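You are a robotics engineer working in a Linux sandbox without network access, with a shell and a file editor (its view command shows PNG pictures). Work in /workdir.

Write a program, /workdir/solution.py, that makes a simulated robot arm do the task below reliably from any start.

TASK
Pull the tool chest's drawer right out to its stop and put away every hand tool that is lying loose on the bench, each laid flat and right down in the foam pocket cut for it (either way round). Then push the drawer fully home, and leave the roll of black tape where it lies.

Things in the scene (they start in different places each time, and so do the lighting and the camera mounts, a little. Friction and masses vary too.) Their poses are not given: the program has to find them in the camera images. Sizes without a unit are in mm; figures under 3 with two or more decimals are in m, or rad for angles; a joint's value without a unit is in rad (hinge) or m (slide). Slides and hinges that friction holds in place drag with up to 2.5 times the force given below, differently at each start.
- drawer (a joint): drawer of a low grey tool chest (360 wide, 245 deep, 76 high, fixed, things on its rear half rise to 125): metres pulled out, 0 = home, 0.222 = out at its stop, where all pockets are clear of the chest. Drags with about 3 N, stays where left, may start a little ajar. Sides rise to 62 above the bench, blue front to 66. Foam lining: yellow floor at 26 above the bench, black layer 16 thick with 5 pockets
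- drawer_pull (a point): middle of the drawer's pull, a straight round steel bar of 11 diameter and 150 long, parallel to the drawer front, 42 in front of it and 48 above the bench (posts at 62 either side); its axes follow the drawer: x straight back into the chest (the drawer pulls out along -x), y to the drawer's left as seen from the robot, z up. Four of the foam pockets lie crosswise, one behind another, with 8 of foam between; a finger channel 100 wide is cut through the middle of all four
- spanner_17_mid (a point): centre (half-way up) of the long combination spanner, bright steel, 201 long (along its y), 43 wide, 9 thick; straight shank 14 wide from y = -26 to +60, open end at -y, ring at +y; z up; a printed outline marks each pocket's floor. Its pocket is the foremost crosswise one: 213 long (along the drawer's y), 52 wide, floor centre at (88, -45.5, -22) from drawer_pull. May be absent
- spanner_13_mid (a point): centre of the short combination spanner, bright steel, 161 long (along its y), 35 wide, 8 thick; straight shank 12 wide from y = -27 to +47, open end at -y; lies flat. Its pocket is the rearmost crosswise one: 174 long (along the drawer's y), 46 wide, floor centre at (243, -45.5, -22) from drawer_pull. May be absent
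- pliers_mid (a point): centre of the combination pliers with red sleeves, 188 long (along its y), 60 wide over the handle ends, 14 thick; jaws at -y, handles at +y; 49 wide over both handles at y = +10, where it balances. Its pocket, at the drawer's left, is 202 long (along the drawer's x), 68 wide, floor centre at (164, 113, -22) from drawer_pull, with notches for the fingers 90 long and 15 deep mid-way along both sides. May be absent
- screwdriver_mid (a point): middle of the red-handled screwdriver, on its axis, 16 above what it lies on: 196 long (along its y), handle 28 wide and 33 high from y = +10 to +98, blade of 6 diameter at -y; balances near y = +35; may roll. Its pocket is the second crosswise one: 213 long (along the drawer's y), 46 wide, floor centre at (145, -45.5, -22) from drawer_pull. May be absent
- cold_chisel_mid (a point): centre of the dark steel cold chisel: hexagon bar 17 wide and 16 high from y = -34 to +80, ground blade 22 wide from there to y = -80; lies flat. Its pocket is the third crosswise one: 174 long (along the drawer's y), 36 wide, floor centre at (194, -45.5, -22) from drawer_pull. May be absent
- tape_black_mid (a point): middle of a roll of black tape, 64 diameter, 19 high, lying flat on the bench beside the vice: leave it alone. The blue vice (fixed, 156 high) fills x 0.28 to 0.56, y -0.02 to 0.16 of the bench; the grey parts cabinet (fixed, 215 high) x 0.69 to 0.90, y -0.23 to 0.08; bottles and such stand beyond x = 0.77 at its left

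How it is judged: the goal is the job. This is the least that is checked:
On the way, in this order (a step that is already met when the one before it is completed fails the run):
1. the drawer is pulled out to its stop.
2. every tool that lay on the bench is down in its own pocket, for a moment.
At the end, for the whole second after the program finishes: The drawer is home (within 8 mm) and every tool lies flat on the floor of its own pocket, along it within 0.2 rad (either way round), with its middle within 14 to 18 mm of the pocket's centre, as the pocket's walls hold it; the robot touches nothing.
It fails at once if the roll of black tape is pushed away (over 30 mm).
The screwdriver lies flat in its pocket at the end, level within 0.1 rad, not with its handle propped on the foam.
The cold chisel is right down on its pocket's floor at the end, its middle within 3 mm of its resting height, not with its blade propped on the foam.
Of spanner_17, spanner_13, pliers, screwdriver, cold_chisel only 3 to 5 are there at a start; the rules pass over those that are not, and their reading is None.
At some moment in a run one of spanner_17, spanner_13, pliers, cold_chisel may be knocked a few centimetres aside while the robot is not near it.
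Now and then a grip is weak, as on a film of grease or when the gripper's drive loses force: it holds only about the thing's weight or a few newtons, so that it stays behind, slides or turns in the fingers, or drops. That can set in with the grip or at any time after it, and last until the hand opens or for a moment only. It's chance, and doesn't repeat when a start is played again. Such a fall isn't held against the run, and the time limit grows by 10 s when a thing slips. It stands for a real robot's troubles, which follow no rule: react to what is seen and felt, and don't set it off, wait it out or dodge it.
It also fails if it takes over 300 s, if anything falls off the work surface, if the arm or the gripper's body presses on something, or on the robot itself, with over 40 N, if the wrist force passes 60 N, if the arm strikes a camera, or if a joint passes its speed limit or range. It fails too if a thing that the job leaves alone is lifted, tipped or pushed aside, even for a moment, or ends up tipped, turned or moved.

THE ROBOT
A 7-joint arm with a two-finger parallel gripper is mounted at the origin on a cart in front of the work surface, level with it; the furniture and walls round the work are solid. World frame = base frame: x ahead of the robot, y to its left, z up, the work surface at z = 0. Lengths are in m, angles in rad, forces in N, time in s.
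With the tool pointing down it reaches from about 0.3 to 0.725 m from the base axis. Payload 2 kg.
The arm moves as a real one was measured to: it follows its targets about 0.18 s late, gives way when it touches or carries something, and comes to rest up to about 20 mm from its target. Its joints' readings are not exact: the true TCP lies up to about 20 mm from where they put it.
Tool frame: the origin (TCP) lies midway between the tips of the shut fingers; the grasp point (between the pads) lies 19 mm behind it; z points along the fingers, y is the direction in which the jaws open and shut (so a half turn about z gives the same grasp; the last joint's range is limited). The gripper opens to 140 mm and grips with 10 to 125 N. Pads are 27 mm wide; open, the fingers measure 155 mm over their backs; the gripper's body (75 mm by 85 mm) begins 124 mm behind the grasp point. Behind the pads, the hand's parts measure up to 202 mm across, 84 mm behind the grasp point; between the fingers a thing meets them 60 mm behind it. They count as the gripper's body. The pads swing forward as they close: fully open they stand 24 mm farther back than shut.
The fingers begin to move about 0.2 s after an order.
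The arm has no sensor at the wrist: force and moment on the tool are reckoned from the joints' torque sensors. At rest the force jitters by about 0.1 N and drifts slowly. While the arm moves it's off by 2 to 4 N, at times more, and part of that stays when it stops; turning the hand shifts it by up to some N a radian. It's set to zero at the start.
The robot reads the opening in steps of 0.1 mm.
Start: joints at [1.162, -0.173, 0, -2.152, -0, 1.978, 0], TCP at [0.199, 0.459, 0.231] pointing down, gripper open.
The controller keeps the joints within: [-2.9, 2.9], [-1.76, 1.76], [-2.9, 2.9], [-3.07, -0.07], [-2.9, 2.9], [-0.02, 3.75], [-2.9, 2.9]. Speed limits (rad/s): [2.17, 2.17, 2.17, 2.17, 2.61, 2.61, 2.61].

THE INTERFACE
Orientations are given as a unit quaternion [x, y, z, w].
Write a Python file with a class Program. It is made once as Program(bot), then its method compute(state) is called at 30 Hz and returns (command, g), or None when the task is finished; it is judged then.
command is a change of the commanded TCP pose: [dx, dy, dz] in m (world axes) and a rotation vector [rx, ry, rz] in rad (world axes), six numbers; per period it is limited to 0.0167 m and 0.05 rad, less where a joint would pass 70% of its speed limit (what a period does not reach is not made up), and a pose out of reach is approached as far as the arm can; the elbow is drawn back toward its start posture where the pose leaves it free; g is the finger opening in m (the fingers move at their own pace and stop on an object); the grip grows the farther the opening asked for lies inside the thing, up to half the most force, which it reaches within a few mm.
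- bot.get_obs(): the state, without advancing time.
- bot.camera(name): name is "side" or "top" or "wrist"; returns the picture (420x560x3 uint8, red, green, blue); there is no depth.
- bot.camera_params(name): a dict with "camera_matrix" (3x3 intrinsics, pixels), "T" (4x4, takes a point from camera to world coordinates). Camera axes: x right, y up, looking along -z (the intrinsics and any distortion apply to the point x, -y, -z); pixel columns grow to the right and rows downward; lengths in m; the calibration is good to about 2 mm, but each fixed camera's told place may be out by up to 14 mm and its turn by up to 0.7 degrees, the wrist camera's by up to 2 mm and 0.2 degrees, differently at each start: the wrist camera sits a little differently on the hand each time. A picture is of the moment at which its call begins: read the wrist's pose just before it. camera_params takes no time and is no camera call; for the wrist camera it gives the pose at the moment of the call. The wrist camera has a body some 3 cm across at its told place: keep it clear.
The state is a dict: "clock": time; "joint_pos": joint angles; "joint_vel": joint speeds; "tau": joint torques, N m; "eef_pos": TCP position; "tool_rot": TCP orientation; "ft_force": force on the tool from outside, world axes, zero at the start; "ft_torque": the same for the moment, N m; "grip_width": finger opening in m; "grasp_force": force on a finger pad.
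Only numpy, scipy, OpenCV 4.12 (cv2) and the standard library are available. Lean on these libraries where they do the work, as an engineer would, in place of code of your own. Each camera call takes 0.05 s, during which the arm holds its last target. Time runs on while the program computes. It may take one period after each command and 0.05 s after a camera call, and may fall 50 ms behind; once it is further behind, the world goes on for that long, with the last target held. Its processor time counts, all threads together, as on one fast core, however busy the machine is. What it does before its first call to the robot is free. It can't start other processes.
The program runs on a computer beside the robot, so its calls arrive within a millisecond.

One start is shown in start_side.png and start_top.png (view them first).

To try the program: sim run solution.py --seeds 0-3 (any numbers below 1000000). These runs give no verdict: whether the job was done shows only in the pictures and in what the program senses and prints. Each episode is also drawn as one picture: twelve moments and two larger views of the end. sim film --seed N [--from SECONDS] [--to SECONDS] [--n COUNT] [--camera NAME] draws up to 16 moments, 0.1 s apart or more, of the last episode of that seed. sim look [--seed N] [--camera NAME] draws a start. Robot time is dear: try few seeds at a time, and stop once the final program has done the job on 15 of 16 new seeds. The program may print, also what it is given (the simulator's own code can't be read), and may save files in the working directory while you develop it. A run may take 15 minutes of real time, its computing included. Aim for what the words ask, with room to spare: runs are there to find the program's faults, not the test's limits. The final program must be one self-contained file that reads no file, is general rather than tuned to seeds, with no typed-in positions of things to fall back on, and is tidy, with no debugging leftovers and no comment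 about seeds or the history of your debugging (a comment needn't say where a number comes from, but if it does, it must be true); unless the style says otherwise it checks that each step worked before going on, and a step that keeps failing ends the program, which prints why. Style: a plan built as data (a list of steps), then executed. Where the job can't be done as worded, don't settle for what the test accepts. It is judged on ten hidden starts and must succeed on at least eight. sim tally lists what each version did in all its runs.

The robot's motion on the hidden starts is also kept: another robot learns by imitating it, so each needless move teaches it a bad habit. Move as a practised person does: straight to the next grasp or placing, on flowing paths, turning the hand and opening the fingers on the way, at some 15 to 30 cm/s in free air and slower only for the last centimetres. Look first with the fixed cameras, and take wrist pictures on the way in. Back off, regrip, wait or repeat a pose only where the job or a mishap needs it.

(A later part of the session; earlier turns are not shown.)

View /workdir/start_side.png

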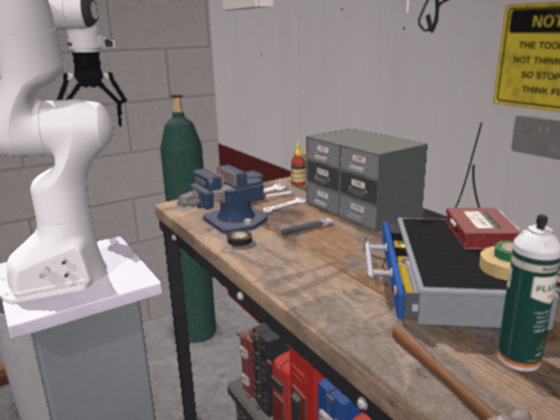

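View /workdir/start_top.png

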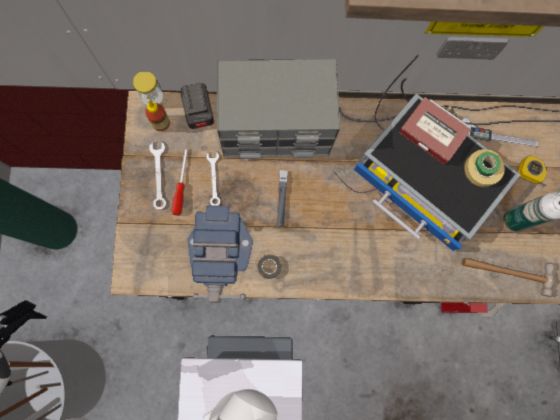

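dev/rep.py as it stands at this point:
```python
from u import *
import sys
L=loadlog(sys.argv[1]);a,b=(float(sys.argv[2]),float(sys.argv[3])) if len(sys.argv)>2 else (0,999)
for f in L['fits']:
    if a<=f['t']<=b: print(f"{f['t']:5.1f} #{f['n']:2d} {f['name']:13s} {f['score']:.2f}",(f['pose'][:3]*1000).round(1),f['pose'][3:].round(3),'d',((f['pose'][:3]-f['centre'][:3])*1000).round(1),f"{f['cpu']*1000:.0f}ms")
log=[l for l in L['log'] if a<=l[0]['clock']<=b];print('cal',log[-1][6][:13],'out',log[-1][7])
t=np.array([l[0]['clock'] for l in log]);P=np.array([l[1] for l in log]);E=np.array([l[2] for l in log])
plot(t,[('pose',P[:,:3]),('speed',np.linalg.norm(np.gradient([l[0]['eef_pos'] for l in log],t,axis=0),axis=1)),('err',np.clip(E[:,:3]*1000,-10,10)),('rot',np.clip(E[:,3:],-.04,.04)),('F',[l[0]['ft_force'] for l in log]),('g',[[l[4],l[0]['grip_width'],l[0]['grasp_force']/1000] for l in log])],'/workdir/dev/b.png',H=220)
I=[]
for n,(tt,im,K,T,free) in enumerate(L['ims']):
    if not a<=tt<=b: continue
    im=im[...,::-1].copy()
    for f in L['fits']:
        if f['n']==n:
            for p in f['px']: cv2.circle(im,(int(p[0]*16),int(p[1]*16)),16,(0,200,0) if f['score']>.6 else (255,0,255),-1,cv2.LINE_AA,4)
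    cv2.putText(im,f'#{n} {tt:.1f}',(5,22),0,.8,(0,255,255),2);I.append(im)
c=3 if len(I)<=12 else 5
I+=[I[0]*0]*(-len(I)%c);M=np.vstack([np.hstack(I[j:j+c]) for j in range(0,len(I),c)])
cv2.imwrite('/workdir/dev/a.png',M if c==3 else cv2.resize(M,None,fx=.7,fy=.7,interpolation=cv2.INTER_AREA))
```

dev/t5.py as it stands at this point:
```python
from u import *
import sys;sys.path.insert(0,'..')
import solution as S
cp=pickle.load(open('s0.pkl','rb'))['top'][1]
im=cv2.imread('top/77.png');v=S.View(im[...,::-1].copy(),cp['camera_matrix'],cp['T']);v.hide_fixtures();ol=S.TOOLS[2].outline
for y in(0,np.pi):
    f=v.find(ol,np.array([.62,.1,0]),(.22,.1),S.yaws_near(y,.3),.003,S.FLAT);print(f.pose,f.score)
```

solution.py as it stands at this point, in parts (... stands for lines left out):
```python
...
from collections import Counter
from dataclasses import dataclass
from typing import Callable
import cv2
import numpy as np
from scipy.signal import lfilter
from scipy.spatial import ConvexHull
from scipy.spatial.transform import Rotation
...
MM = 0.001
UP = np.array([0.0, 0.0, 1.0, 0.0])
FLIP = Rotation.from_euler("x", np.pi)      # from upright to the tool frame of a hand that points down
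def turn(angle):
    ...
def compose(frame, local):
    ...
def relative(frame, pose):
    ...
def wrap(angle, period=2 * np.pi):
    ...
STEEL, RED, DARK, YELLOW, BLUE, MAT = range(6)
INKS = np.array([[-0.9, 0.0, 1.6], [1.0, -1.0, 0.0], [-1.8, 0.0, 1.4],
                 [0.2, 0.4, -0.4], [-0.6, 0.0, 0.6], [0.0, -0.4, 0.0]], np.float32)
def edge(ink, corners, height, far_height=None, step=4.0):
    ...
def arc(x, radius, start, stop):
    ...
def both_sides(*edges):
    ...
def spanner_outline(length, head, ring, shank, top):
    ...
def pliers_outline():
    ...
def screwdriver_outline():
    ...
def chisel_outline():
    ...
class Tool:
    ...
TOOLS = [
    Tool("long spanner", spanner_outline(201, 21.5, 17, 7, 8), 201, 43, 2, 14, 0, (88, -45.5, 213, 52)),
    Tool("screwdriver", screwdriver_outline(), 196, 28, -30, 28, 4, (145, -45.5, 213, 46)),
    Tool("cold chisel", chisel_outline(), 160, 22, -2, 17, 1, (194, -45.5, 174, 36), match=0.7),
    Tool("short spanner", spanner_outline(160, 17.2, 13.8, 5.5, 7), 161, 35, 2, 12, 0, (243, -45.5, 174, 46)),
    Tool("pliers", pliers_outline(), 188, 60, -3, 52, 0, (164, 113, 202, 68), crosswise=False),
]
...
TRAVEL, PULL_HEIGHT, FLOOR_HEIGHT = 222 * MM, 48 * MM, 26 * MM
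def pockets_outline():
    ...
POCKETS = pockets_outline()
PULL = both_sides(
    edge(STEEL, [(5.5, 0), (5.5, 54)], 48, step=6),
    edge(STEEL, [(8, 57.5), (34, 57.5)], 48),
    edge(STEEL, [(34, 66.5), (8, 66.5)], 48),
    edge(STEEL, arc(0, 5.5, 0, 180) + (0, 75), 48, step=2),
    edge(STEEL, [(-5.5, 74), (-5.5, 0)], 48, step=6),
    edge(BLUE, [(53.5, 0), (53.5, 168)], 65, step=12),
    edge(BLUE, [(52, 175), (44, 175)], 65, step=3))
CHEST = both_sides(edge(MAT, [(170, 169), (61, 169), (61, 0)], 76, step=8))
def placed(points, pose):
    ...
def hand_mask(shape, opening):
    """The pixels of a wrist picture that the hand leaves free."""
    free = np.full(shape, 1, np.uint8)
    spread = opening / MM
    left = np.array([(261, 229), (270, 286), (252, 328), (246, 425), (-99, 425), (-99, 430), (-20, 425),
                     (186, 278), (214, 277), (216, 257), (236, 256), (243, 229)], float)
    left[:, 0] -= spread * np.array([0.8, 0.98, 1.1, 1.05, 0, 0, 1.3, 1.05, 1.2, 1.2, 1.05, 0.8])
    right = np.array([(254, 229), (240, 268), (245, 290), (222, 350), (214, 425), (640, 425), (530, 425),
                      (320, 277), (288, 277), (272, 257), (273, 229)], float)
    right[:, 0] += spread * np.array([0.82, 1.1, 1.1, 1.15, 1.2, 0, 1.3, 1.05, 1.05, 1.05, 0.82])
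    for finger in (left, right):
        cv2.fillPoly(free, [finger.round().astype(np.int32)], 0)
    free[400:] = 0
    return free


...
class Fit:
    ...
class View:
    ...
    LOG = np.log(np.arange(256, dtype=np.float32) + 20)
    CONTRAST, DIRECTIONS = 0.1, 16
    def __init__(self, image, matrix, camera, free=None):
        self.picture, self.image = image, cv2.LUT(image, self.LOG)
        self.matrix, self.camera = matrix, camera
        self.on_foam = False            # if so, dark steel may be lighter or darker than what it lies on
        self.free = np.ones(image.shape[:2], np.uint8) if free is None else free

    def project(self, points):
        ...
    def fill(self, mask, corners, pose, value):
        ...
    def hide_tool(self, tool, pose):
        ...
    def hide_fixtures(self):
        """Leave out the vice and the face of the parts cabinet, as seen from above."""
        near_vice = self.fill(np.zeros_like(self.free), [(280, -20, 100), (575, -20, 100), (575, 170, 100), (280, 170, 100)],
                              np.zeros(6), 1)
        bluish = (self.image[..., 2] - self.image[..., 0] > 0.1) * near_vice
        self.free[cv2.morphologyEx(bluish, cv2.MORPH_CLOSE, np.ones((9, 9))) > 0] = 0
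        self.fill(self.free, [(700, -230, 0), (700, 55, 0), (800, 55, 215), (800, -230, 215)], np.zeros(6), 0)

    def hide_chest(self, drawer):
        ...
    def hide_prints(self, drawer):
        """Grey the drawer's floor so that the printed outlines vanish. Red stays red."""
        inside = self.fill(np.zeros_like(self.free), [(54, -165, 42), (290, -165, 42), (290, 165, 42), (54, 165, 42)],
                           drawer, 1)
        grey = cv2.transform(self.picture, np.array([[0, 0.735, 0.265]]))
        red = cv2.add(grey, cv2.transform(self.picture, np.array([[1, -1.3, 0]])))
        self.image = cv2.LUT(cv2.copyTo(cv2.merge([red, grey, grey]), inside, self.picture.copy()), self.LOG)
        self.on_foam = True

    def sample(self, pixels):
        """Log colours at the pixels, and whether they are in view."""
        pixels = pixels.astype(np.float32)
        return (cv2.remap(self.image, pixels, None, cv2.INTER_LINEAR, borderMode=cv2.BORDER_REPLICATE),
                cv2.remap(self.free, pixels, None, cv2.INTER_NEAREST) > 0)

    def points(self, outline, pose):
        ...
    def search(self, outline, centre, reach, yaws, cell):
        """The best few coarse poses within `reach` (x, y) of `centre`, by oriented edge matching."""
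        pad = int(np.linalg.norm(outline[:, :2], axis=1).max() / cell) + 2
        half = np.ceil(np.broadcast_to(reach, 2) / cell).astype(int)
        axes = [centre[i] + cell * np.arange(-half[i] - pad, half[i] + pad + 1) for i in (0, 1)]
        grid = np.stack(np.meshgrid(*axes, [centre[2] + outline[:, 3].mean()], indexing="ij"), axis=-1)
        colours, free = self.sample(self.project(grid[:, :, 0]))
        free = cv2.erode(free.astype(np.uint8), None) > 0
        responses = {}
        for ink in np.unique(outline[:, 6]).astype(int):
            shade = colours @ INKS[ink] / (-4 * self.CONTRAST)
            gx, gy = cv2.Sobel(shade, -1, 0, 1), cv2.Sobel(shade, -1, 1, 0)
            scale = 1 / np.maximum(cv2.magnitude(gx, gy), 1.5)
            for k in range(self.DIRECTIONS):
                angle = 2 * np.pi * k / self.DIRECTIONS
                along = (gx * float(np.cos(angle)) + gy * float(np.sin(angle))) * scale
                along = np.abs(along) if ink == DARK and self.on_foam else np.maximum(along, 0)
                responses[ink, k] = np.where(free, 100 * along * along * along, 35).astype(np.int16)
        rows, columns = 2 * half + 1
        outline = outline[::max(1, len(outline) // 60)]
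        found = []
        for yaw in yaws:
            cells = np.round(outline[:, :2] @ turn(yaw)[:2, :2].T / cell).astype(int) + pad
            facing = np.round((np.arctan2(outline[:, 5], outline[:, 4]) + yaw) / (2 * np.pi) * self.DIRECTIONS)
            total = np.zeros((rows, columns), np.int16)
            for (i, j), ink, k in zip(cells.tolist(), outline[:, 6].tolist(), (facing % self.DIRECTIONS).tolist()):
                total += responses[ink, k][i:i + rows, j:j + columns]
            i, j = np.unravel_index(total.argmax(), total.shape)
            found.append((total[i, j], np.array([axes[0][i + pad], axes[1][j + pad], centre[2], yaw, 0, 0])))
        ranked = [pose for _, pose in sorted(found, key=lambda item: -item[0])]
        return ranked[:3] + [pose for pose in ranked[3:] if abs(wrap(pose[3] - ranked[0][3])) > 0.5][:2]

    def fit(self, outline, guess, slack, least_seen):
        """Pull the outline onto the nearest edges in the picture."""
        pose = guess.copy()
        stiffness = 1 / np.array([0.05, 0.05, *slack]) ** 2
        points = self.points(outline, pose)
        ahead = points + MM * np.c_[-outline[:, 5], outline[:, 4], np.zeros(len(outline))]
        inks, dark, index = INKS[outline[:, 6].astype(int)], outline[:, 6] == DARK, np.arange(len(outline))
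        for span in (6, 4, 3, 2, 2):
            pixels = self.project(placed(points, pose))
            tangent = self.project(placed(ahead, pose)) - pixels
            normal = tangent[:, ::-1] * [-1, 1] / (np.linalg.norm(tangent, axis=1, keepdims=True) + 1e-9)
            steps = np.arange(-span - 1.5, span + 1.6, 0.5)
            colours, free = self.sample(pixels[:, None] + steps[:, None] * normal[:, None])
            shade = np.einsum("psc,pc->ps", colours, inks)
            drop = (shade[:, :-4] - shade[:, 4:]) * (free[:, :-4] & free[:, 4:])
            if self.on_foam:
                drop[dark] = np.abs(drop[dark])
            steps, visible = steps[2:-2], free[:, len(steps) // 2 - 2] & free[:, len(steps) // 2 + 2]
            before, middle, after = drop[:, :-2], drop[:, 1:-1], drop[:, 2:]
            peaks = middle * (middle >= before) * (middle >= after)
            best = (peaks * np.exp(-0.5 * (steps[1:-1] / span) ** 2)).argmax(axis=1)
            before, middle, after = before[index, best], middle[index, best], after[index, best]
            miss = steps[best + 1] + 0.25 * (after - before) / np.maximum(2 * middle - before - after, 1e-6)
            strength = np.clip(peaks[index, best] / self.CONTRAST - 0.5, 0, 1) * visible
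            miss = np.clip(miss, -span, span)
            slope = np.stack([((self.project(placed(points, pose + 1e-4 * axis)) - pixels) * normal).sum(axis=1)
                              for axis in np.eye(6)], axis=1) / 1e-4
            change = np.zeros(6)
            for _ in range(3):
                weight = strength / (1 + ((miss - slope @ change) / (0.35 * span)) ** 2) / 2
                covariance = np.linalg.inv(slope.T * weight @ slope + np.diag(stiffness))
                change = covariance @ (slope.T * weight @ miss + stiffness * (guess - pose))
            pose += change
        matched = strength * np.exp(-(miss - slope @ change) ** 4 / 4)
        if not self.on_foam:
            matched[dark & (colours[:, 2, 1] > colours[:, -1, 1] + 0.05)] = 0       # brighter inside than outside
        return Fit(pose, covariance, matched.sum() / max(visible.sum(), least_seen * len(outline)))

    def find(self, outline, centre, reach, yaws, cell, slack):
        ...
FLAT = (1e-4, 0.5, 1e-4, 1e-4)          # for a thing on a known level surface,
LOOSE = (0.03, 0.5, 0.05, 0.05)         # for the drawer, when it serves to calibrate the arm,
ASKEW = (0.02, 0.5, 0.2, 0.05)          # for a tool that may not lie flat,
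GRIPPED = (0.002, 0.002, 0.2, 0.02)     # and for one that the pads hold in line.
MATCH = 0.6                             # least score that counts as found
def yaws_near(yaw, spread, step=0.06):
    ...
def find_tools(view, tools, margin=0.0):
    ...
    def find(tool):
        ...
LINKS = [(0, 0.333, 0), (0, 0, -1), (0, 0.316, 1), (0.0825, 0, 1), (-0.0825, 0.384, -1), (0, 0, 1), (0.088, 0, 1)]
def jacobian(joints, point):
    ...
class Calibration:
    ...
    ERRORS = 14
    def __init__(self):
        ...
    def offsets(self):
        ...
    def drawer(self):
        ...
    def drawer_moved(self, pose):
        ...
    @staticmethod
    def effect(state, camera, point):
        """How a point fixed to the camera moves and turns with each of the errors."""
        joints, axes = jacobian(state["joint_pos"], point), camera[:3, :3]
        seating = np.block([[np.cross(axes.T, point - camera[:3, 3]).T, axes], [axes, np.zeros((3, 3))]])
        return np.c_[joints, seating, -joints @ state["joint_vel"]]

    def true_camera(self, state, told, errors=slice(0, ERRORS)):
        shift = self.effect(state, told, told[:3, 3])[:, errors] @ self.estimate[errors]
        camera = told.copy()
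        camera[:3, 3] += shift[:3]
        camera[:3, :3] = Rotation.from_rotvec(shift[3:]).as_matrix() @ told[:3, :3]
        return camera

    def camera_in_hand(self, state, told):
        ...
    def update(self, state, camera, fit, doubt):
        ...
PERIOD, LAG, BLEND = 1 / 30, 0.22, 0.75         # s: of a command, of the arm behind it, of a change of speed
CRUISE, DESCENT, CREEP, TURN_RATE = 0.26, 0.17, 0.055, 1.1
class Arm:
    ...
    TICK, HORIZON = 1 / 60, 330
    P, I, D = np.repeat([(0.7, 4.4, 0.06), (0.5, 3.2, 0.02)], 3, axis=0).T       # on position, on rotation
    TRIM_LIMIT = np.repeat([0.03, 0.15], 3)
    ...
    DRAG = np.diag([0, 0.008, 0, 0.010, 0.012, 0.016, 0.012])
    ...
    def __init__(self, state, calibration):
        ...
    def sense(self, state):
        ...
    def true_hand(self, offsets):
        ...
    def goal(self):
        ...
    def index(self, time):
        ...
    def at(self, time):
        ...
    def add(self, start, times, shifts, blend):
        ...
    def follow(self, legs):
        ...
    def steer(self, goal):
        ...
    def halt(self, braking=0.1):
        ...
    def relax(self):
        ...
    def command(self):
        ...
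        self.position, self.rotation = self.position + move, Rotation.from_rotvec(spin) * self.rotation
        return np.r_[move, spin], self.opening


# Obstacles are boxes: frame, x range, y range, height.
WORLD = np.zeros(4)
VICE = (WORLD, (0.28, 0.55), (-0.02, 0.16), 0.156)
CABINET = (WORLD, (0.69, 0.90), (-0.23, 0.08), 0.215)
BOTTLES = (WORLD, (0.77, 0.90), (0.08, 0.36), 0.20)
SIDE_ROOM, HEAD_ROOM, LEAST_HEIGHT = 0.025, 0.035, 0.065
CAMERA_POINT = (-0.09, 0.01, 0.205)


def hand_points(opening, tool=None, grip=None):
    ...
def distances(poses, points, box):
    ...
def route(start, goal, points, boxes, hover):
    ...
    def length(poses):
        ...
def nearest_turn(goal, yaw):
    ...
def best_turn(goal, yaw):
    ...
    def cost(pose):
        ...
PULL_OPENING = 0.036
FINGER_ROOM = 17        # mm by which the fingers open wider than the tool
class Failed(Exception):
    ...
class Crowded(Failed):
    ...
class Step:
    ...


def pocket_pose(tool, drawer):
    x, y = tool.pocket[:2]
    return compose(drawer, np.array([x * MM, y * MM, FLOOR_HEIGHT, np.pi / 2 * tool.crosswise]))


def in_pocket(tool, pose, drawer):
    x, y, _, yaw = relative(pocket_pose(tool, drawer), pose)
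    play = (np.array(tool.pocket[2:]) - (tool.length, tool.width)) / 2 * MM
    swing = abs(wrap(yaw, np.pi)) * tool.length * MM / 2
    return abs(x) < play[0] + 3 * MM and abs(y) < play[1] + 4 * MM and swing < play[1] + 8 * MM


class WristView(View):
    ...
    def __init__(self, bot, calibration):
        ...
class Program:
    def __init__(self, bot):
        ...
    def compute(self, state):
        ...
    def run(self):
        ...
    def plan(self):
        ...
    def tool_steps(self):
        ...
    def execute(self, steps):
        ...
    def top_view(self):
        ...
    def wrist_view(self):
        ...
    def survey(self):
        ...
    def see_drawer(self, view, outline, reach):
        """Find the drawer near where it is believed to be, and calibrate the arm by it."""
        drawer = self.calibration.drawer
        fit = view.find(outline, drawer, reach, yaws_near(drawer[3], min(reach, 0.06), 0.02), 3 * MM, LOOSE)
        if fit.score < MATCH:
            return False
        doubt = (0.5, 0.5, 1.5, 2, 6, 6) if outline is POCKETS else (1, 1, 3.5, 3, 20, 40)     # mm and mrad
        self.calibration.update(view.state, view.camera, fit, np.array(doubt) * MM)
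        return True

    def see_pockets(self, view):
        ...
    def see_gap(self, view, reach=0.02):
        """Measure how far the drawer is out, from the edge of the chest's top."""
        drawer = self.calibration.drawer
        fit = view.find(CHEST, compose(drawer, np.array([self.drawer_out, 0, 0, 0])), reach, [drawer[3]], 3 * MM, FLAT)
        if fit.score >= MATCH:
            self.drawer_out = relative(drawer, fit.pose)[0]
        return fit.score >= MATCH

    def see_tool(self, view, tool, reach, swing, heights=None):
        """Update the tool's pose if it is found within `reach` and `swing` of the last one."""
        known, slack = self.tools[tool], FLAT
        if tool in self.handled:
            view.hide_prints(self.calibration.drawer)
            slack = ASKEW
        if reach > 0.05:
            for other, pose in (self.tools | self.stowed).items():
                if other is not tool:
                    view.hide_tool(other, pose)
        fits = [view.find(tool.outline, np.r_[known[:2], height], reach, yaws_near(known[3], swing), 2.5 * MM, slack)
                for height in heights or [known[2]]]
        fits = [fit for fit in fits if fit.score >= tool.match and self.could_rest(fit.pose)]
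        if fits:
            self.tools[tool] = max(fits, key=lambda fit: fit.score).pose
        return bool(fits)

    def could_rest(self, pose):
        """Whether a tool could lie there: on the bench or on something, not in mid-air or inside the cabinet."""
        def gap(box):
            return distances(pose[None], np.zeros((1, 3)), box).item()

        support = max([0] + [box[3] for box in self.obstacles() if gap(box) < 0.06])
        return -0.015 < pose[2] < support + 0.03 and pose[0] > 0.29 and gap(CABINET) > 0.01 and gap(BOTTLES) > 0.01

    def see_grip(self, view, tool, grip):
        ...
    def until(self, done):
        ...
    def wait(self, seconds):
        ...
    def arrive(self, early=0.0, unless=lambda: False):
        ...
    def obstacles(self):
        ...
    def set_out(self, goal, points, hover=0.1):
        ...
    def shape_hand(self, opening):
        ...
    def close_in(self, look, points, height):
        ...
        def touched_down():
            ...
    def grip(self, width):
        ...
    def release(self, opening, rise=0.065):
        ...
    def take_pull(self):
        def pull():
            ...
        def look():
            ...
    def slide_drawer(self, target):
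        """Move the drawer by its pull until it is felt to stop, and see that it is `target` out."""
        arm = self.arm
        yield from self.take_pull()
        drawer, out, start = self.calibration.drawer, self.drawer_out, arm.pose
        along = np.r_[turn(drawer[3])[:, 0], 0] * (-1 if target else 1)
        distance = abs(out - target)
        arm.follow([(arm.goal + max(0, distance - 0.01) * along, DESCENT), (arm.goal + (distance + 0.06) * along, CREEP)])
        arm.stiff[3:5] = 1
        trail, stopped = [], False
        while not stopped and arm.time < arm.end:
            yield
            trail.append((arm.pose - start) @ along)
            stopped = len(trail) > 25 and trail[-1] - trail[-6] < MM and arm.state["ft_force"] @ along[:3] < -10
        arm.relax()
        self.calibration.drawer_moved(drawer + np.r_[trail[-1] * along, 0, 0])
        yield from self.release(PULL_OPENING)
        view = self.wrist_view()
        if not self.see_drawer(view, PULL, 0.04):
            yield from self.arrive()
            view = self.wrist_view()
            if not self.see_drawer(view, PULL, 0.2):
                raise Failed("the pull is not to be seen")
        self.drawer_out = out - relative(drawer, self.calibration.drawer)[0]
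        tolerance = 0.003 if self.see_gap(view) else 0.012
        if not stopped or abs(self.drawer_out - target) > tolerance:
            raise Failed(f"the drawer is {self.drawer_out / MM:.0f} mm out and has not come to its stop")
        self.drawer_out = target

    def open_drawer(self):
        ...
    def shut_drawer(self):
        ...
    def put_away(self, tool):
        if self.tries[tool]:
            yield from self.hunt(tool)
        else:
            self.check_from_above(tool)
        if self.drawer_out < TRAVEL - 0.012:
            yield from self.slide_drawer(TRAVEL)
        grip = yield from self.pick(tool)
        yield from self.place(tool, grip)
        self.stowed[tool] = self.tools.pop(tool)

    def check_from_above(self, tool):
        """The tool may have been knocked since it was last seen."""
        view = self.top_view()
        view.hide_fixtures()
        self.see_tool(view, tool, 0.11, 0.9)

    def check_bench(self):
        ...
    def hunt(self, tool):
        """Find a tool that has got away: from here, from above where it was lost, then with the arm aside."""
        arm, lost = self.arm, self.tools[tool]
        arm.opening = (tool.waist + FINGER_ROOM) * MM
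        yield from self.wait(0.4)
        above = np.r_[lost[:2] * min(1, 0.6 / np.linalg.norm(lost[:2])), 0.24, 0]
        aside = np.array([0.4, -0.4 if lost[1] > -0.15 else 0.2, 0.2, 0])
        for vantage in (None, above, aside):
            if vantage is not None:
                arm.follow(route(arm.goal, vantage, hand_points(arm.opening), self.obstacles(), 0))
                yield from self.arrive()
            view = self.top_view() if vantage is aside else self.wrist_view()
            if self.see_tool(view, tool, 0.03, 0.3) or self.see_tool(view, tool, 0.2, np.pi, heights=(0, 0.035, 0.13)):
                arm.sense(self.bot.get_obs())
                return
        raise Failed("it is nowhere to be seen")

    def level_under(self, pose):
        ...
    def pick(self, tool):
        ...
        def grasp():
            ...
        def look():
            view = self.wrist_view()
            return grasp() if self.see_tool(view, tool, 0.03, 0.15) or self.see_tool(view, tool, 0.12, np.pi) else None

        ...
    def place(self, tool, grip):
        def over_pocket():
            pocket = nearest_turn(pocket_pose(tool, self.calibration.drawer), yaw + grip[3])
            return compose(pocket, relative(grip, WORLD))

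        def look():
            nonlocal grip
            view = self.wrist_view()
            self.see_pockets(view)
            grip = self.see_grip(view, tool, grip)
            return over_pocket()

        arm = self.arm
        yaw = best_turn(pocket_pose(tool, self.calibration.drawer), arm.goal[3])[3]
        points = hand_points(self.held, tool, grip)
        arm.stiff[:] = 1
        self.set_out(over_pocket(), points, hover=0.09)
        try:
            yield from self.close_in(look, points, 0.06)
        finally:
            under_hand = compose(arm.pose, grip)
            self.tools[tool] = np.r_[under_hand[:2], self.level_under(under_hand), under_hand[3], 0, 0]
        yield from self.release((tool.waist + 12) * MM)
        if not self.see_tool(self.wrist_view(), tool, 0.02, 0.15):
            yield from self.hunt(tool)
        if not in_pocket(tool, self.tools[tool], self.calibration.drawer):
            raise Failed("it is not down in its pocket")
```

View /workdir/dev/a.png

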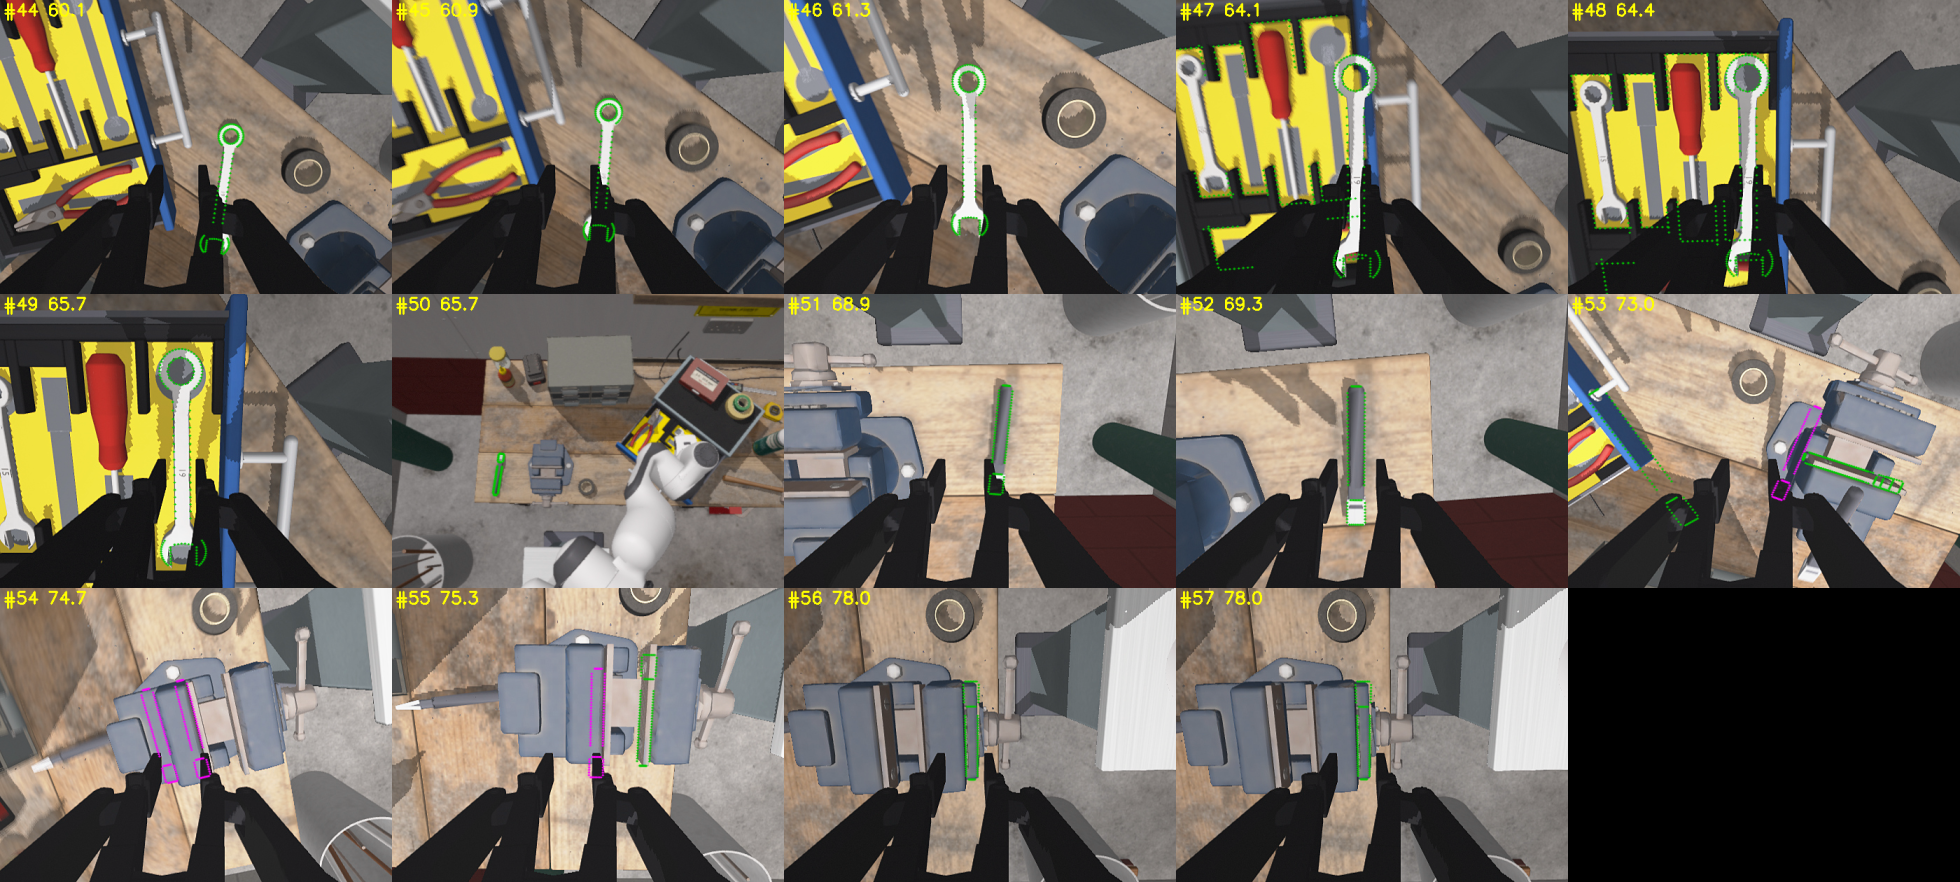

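```bash
cd /workdir/dev && cat u.py | head -40; python3 rep.py 11 40 60 | head -60
```

View /workdir/dev/a.png

```text
import numpy as np, cv2, pickle
from scipy.spatial.transform import Rotation as Rot
np.set_printoptions(precision=4,suppress=True,linewidth=160)
def proj(cp,P):
    T=cp['T'];K=cp['camera_matrix'];c=(np.asarray(P)-T[:3,3])@T[:3,:3]
    return np.stack([K[0,0]*c[...,0]/-c[...,2]+K[0,2],K[1,1]*c[...,1]/c[...,2]+K[1,2]],-1)
def back(cp,uv,z):
    T=cp['T'];K=cp['camera_matrix'];uv=np.asarray(uv,float)
    d=np.stack([(uv[...,0]-K[0,2])/K[0,0],-(uv[...,1]-K[1,2])/K[1,1],-np.ones(uv.shape[:-1])],-1)@T[:3,:3].T
    return T[:3,3]+d*((z-T[2,3])/d[...,2])[...,None]
def rect(im,cp,z,x0,x1,y0,y1,res):
    X,Y=np.meshgrid(np.arange(x1,x0,-res),np.arange(y1,y0,-res),indexing='ij')
    uv=proj(cp,np.stack([X,Y,X*0+z],-1)).astype('f4')
    return cv2.remap(im,uv[...,0],uv[...,1],cv2.INTER_CUBIC)
def fk(q):
    a=[0,0,0,.0825,-.0825,0,.088];d=[.333,0,.316,0,.384,0,0];al=np.array([0,-1,1,1,-1,1,1])*np.pi/2
    T=np.eye(4)
    for i in range(7):
        ca,sa,c,s=np.cos(al[i]),np.sin(al[i]),np.cos(q[i]),np.sin(q[i])
        T=T@np.array([[c,-s,0,a[i]],[s*ca,c*ca,-sa,-sa*d[i]],[s*sa,c*sa,ca,ca*d[i]],[0,0,0,1]])
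    return T
COL=[(0,0,255),(0,160,0),(255,0,0),(0,160,200),(200,0,200),(200,160,0),(0,0,0)]
def plot(t,panels,fn='a.png',W=1700,H=260,marks=()):
    out=[]
    for name,Y in panels:
        Y=np.asarray(Y,float).reshape(len(t),-1);im=np.full((H,W,3),255,'u1');lo,hi=np.nanmin(Y),np.nanmax(Y);hi+=1e-9
        fx=lambda x:(60+(np.asarray(x)-t[0])/(t[-1]-t[0])*(W-70));fy=lambda y:H-15-(np.asarray(y)-lo)/(hi-lo)*(H-30)
        s=10**np.floor(np.log10((hi-lo)/2));s*=2 if (hi-lo)/s>10 else 1
        for v in np.arange(np.ceil(lo/s)*s,hi,s): cv2.line(im,(60,int(fy(v))),(W,int(fy(v))),(220,)*3);cv2.putText(im,f'{v:.3g}' if abs(v)>1e-9 else '0',(0,int(fy(v))+4),0,.4,(0,0,0))
        for v in np.arange(np.ceil(t[0]),t[-1],1 if t[-1]-t[0]<45 else 2): cv2.line(im,(int(fx(v)),0),(int(fx(v)),H),(220,)*3);cv2.putText(im,f'{v:.0f}',(int(fx(v)),H-2),0,.4,(0,0,0))
        for k in range(Y.shape[1]): cv2.polylines(im,[(np.c_[fx(t),fy(Y[:,k])]*16).astype('i4')],False,COL[k],1,cv2.LINE_AA,4)
        cv2.putText(im,name,(70,14),0,.5,(0,0,0));out.append(im)
    cv2.imwrite(fn,np.vstack(out))
def orect(im,cp,pose,x0,x1,y0,y1,res,grid=.01):
    """model frame picture: x right, y down"""
    X,Y=np.meshgrid(np.arange(x0,x1-1e-9,res),np.arange(y0,y1-1e-9,res));c,s=np.cos(pose[3]),np.sin(pose[3])
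    uv=proj(cp,np.stack([pose[0]+c*X-s*Y,pose[1]+s*X+c*Y,X*0+pose[2]],-1)).astype('f4')
    r=cv2.remap(im,uv[...,0],uv[...,1],cv2.INTER_CUBIC)[...,::-1].copy()
    if grid:
      for x in np.arange(np.ceil(x0/grid),x1/grid):
 40.3 #33 short spanner 0.95 [624.3 173.   -0. ] [0.033 0.    0.   ] d [ 0.3 -0.4 -0. ] 14ms
 43.2 #34 short spanner 1.00 [614.1 168.9   2.5] [ 0.055 -0.005  0.003] d [ 0.  15.5  2.5] 16ms
 44.1 #35 short spanner 0.82 [613.4 169.5  13.3] [0.069 0.012 0.01 ] d [-0.7  0.6 10.8] 16ms
 44.5 #36 short spanner 0.97 [614.8 170.4  -0.2] [0.06  0.017 0.012] d [  1.4   0.9 -13.4] 16ms
 49.4 #37 pockets       0.62 [ 392.1 -289.6    9.2] [-0.696  0.016  0.05 ] d [ 0.5 -1.5  9.2] 18ms
 49.4 #37 short spanner 0.55 [-2.1 -0.8 -1.3] [-0.     0.051  0.   ] d [ 1.4 -0.8  0.2] 4ms
 49.8 #38 pockets       0.95 [ 392.8 -289.     2.3] [-0.707  0.02  -0.006] d [0.  2.9 2.3] 18ms
 49.8 #38 short spanner 0.66 [-1.2 -0.5 -1.6] [-0.    -0.063  0.001] d [ 0.9  0.3 -0.1] 8ms
 51.0 #39 short spanner 0.87 [ 548.1 -481.9   22.4] [ 0.877 -0.002  0.002] d [-2.5 -0.4 -3.6] 16ms
 51.0 #40 long spanner  0.97 [643.6 245.7  -0. ] [-0.115  0.     0.   ] d [ 0. -0. -0.] 28ms
 54.4 #41 long spanner  0.59 [650.4 242.7   0. ] [-0.104  0.     0.   ] d [ 6.8 -2.9  0. ] 14ms
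 54.4 #41 long spanner  0.59 [650.4 242.7   0. ] [-0.104  0.     0.   ] d [ 6.8 -2.9  0. ] 59ms
 55.0 #42 long spanner  0.82 [650.2 243.   -0. ] [-0.13  0.    0.  ] d [ 6.6 -2.7 -0. ] 14ms
 55.3 #43 long spanner  0.80 [650.2 243.1  -0. ] [-0.129  0.     0.   ] d [-0.   0.1 -0. ] 16ms
cal [ 0.0003  0.0049  0.0012 -0.0072  0.0169 -0.01   -0.0028  0.0021  0.0014  0.0003 -0.0004 -0.0002  0.0001] out 0.222
```

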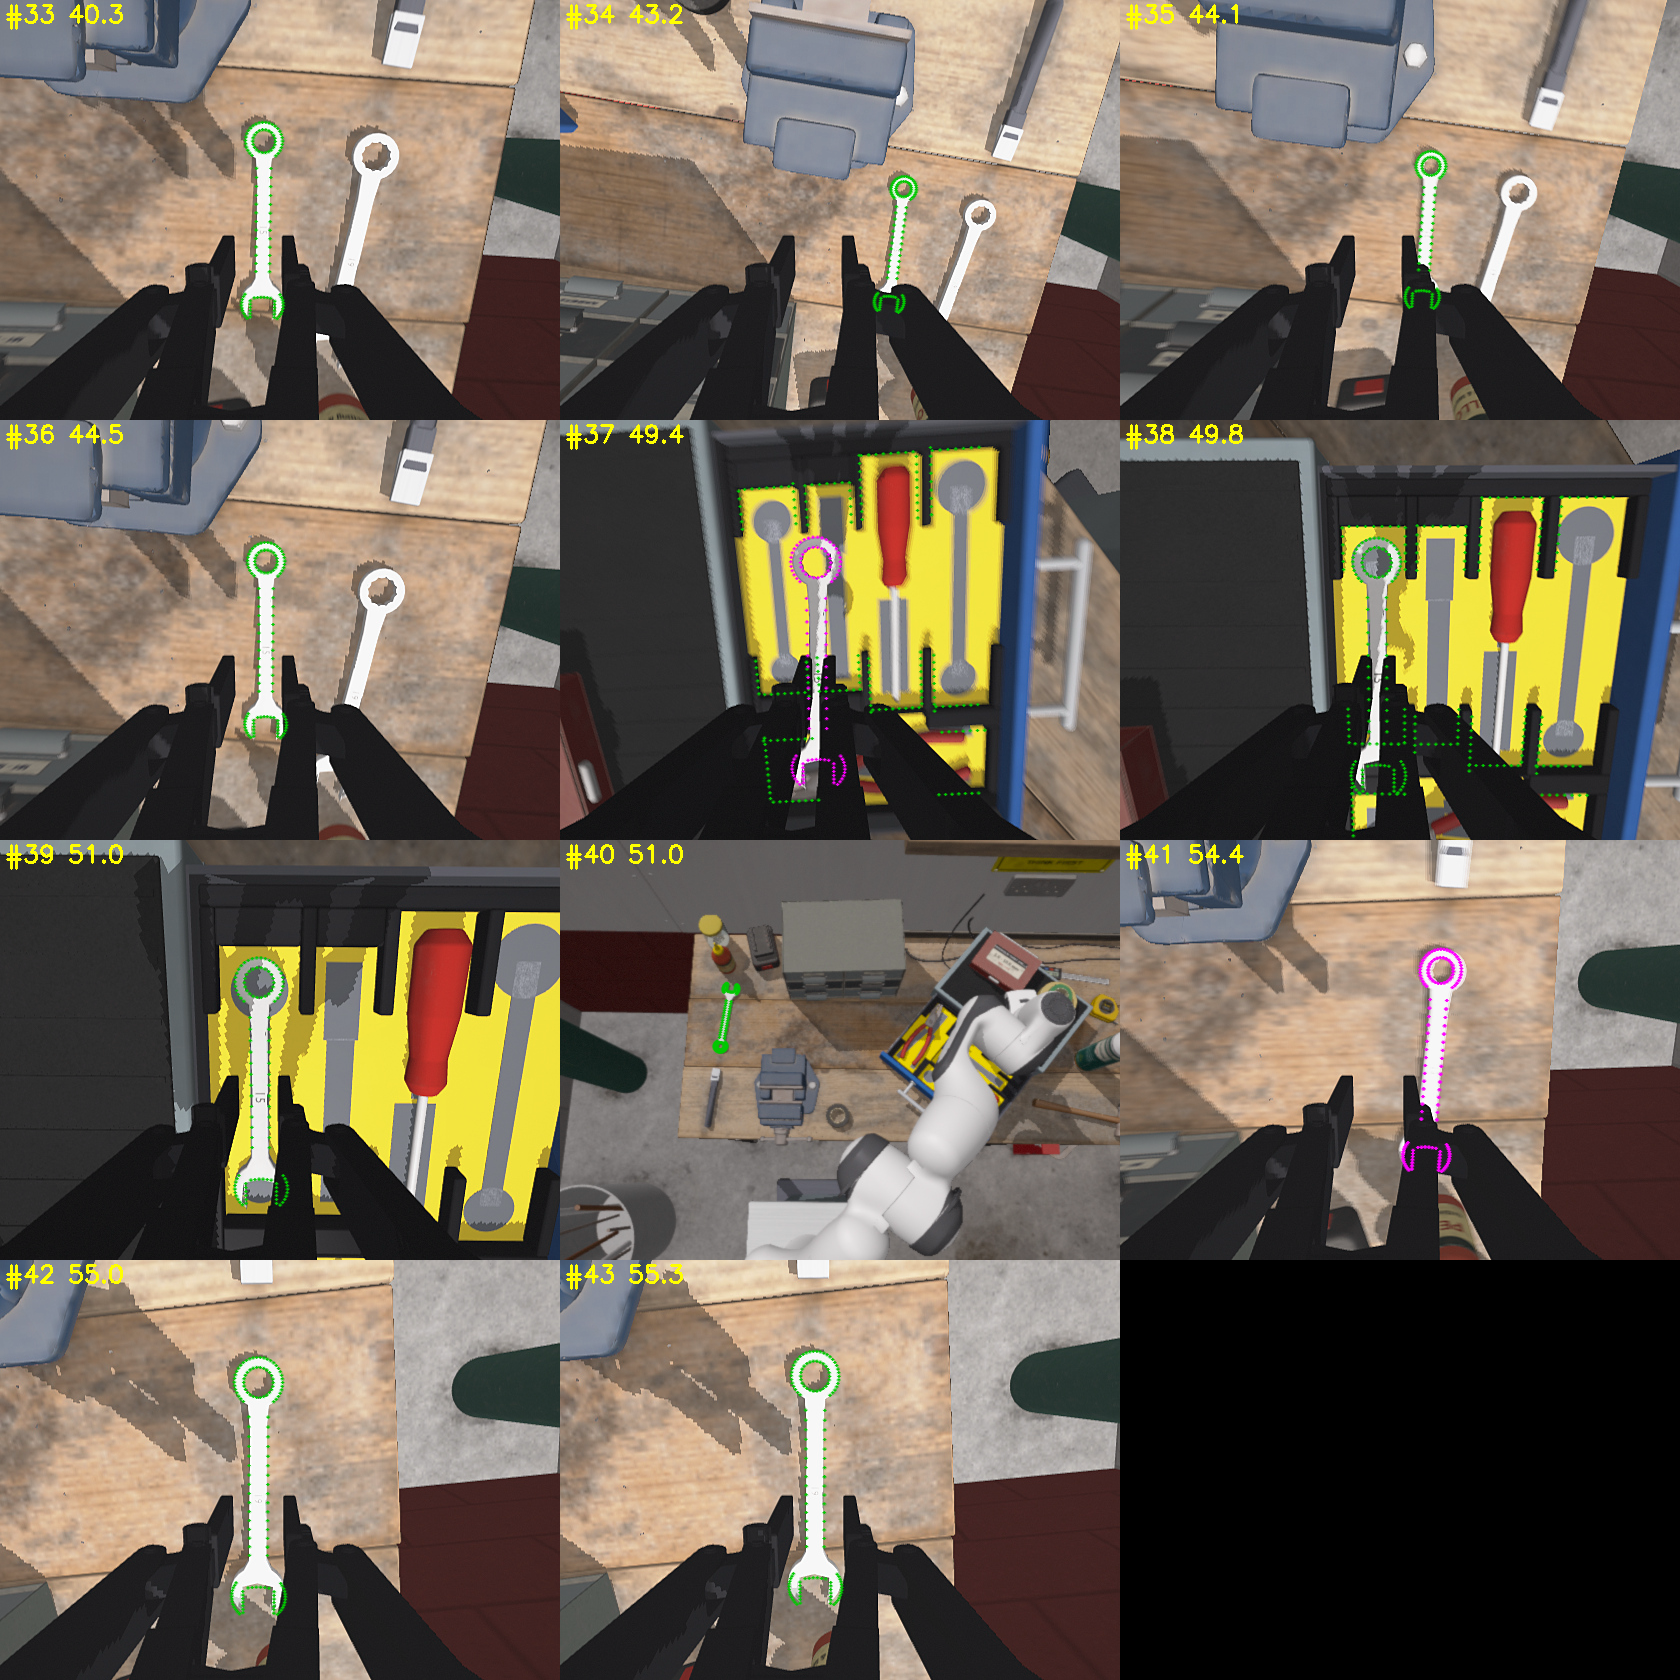

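```bash
cd /workdir && cp solution.py dev/v9.py && cat > /tmp/p.py <<'EOF'
s=open('/workdir/solution.py').read()
def rep(a,b):
    global s
    assert s.count(a)==1,(s.count(a),a)
    s=s.replace(a,b)
rep('''        self.on_foam = False            # if so, dark steel may be lighter or darker than what it lies on
        self.free = np.ones(image.shape[:2], np.uint8) if free is None else free
''','''        self.free = np.ones(image.shape[:2], np.uint8) if free is None else free
        self.foam = np.zeros_like(self.free)    # where dark steel may be lighter or darker than what it lies on
''')
rep('''        near_vice = self.fill(np.zeros_like(self.free), [(280, -20, 100), (575, -20, 100), (575, 170, 100), (280, 170, 100)],
                              np.zeros(6), 1)
''','''        round_vice = [(280, -20, 100), (575, -20, 100), (575, 170, 100), (280, 170, 100)]
        near_vice = self.fill(np.zeros_like(self.free), round_vice, np.zeros(6), 1)
''')
rep('''        inside = self.fill(np.zeros_like(self.free), [(54, -165, 42), (290, -165, 42), (290, 165, 42), (54, 165, 42)],
                           drawer, 1)
''','''        self.fill(self.foam, [(54, -165, 42), (290, -165, 42), (290, 165, 42), (54, 165, 42)], drawer, 1)
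''')
rep('''cv2.merge([red, grey, grey]), inside, self.picture.copy()), self.LOG)
        self.on_foam = True
''','''cv2.merge([red, grey, grey]), self.foam, self.picture.copy()), self.LOG)
''')
rep('''        """Log colours at the pixels, and whether they are in view."""''','''        """Log colours at the pixels, whether they are in view, and whether they are on the foam."""''')
rep('''                cv2.remap(self.free, pixels, None, cv2.INTER_NEAREST) > 0)''','''                *(cv2.remap(mask, pixels, None, cv2.INTER_NEAREST) > 0 for mask in (self.free, self.foam)))''')
rep('colours, free = self.sample(self.project(grid','colours, free, foam = self.sample(self.project(grid')
rep('along = np.abs(along) if ink == DARK and self.on_foam else np.maximum(along, 0)','along = np.maximum(along, -along * foam if ink == DARK else 0)')
rep('colours, free = self.sample(pixels[:, None]','colours, free, foam = self.sample(pixels[:, None]')
rep('''            if self.on_foam:
                drop[dark] = np.abs(drop[dark])
''','''            either_way = dark & foam.any(axis=1)
            drop[either_way] = np.abs(drop[either_way])
''')
rep('''        if not self.on_foam:
            matched[dark & (colours[:, 2, 1] > colours[:, -1, 1] + 0.05)] = 0       # brighter inside than outside
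''','''        matched[dark & ~either_way & (colours[:, 2, 1] > colours[:, -1, 1] + 0.05)] = 0     # brighter inside
''')
rep('''    """The pixels of a wrist picture that the hand leaves free."""
''','''    """The pixels of a wrist picture that the hand leaves free.

    Each finger is a polygon whose corners move outward by so many pixels for each mm of opening.
    """
''')
rep('''    def true_camera(self, state, told, errors=slice(0, ERRORS)):
''','''    def true_camera(self, state, told, errors=slice(0, ERRORS)):
        """The wrist camera's told pose, put right."""
''')
rep('''        self.calibration.update(view.state, view.camera, fit, np.array(doubt) * MM)
''','''        blur = 1 + 15 * max(0, 0.85 - fit.score)
        self.calibration.update(view.state, view.camera, fit, blur * np.array(doubt) * MM)
''')
rep('''    def see_tool(self, view, tool, reach, swing, heights=None):''','''    def see_tool(self, view, tool, reach, swing, heights=None, allowance=0.0):''')
rep('fit.score >= tool.match and self.could_rest(fit.pose)]','fit.score >= tool.match - allowance and self.could_rest(fit.pose)]')
rep('''on the bench or on something, not in mid-air or inside the cabinet."""''','''on the bench or on something, not in mid-air or inside a fixture."""''')
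rep('''        return -0.015 < pose[2] < support + 0.03 and pose[0] > 0.29 and gap(CABINET) > 0.01 and gap(BOTTLES) > 0.01
''','''        inside = any(gap(box) < 0.005 and pose[2] < box[3] for box in (VICE_BODY, CABINET, BOTTLES))
        return -0.015 < pose[2] < support + 0.03 and pose[0] > 0.29 and not inside
''')
rep('''CABINET = (WORLD,''','''VICE_BODY = (WORLD, (0.28, 0.53), (0.01, 0.13), 0.08)
CABINET = (WORLD,''')
rep('''            return grasp() if self.see_tool(view, tool, 0.03, 0.15) or self.see_tool(view, tool, 0.12, np.pi) else None
''','''            found = (self.see_tool(view, tool, 0.03, 0.15) or self.see_tool(view, tool, 0.12, np.pi)
                     or self.see_tool(view, tool, 0.02, 0.1, allowance=0.1))       # in its place, but blurred
            return grasp() if found else None
''')
rep('''def in_pocket(tool, pose, drawer):
    x, y, _, yaw''','''def in_pocket(tool, pose, drawer, tolerance):
    x, y, _, yaw''')
rep('''    return abs(x) < play[0] + 3 * MM and abs(y) < play[1] + 4 * MM and swing < play[1] + 8 * MM''',
'''    return abs(x) < play[0] + tolerance and abs(y) < play[1] + tolerance and swing < play[1] + 2 * tolerance''')
rep('if not in_pocket(tool, self.tools[tool], self.calibration.drawer):','if not in_pocket(tool, self.tools[tool], self.calibration.drawer, 3.5 * MM):')
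rep('''        grip = yield from self.pick(tool)
        yield from self.place(tool, grip)
        self.stowed''','''        if not self.fell_home(tool):
            grip = yield from self.pick(tool)
            yield from self.place(tool, grip)
        self.stowed''')
rep('''    def check_from_above(self, tool):''','''    def fell_home(self, tool):
        """Whether the tool has dropped squarely into its pocket and needs no more handling."""
        pose = self.tools[tool]
        return in_pocket(tool, pose, self.calibration.drawer, 0) and abs(pose[4]) < 0.04 and pose[2] < FLOOR_HEIGHT + 0.006

    def check_from_above(self, tool):''')
rep('''            view = self.top_view() if vantage is aside else self.wrist_view()
''','''            view = self.top_view() if vantage is aside else self.wrist_view()
''')
rep('''        arm.follow([(arm.goal + max(0, distance - 0.01) * along, DESCENT), (arm.goal + (distance + 0.06) * along, CREEP)])
''','''        arm.follow([(arm.goal + max(0, distance - 0.01) * along, DESCENT),
                    (arm.goal + (distance + 0.06) * along, CREEP)])
''')
open('/workdir/solution.py','w').write(s)
EOF
python3 /tmp/p.py; awk 'length>120{print FILENAME": "FNR": "length}' solution.py
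cat > dev/t5.py <<'EOF'
import sys;sys.path.insert(0,'/workdir')
from u import *
import solution as S
L=loadlog('11');tool=S.TOOLS[2]
P=S.Program(None);P.drawer_out=.222;P.calibration.estimate=L['log'][-1][6].copy();P.handled={tool}
for n,(tt,im,K,T,free) in enumerate(L['ims']):
    if n<53: continue
    v=S.View(im,K,T,free.copy());v.hide_prints(P.calibration.drawer)
    out=[]
    for h in (0,.035,.13):
        f=v.find(tool.outline,np.array([.452,.03,h]),.2,S.yaws_near(0,np.pi),.0025,S.ASKEW);out.append((round(f.score,2),P.could_rest(f.pose),f.pose[:4].round(2).tolist()))
    print(n,out)
v=S.View(L['top'],*L['ims'][0][2:4])
for hide in (0,1):
  if hide:v.hide_fixtures()
  f=v.find(tool.outline,np.array([.452,.03,0]),.2,S.yaws_near(0,np.pi),.0025,S.ASKEW);print(f.score,f.pose)
EOF
cd dev; python3 t5.py
```

```text
solution.py: 996: 123
53 [(np.float64(0.62), np.False_, [0.34, 0.12, -0.03, -1.6]), (np.float64(0.45), True, [0.31, -0.01, 0.05, -1.59]), (np.float64(0.59), np.False_, [0.49, -0.14, 0.15, 0.82])]
54 [(np.float64(0.48), True, [0.61, 0.07, -0.01, -3.02]), (np.float64(0.47), True, [0.62, 0.07, 0.02, 0.09]), (np.float64(0.48), True, [0.46, 0.09, 0.13, 1.55])]
55 [(np.float64(0.46), np.False_, [0.67, 0.07, -0.04, 0.1]), (np.float64(0.59), True, [0.58, 0.06, 0.07, -3.03]), (np.float64(0.59), True, [0.58, 0.06, 0.09, -3.03])]
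56 [(np.float64(0.8), False, [0.47, 0.09, -0.0, 1.55]), (np.float64(0.82), False, [0.47, 0.09, 0.01, 1.58]), (np.float64(0.68), False, [0.35, 0.1, 0.07, 1.56])]
57 [(np.float64(0.81), False, [0.47, 0.09, 0.0, 1.55]), (np.float64(0.83), False, [0.47, 0.09, 0.01, 1.56]), (np.float64(0.67), False, [0.35, 0.1, 0.07, 1.56])]
58 [(np.float64(0.75), False, [0.47, 0.11, 0.02, 1.56]), (np.float64(0.69), False, [0.47, 0.05, 0.02, -1.59]), (np.float64(0.62), True, [0.35, 0.09, 0.09, 1.57])]
59 [(np.float64(0.7), False, [0.47, 0.12, 0.01, 1.56]), (np.float64(0.69), False, [0.47, 0.06, 0.02, -1.57]), (np.float64(0.62), True, [0.35, 0.1, 0.1, 1.57])]
60 [(np.float64(0.72), False, [0.47, 0.06, 0.03, -1.55]), (np.float64(0.74), False, [0.46, 0.09, 0.04, 1.57]), (np.float64(0.59), True, [0.5, 0.09, 0.11, 1.65])]
61 [(np.float64(0.52), False, [0.46, 0.1, -0.01, -1.58]), (np.float64(0.56), False, [0.46, 0.06, 0.03, -1.56]), (np.float64(0.63), True, [0.58, 0.05, 0.11, 0.11])]
62 [(np.float64(0.51), False, [0.43, 0.08, 0.0, 1.52]), (np.float64(0.59), np.False_, [0.62, 0.06, 0.07, 0.14]), (np.float64(0.6), np.False_, [0.62, 0.06, 0.09, 0.1])]
63 [(np.float64(0.68), np.False_, [0.47, 0.07, -0.02, 1.55]), (np.float64(0.66), False, [0.35, 0.09, 0.05, 1.55]), (np.float64(0.61), True, [0.48, 0.04, 0.13, -1.64])]
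64 [(np.float64(0.56), np.False_, [0.67, 0.08, -0.04, 0.13]), (np.float64(0.47), True, [0.66, 0.07, -0.01, 0.1]), (np.float64(0.54), True, [0.57, 0.05, 0.1, 0.1])]
65 [(np.float64(0.53), np.False_, [0.61, 0.07, -0.02, -3.07]), (np.float64(0.51), True, [0.61, 0.07, -0.01, -3.04]), (np.float64(0.55), True, [0.58, 0.05, 0.11, 0.09])]
0.8500942392862125 [ 0.5838  0.0717 -0.0012 -3.0032 -0.0456  0.0021]
0.8899781140814749 [ 0.5847  0.0725 -0.0064 -3.0154 -0.0169  0.0038]
```

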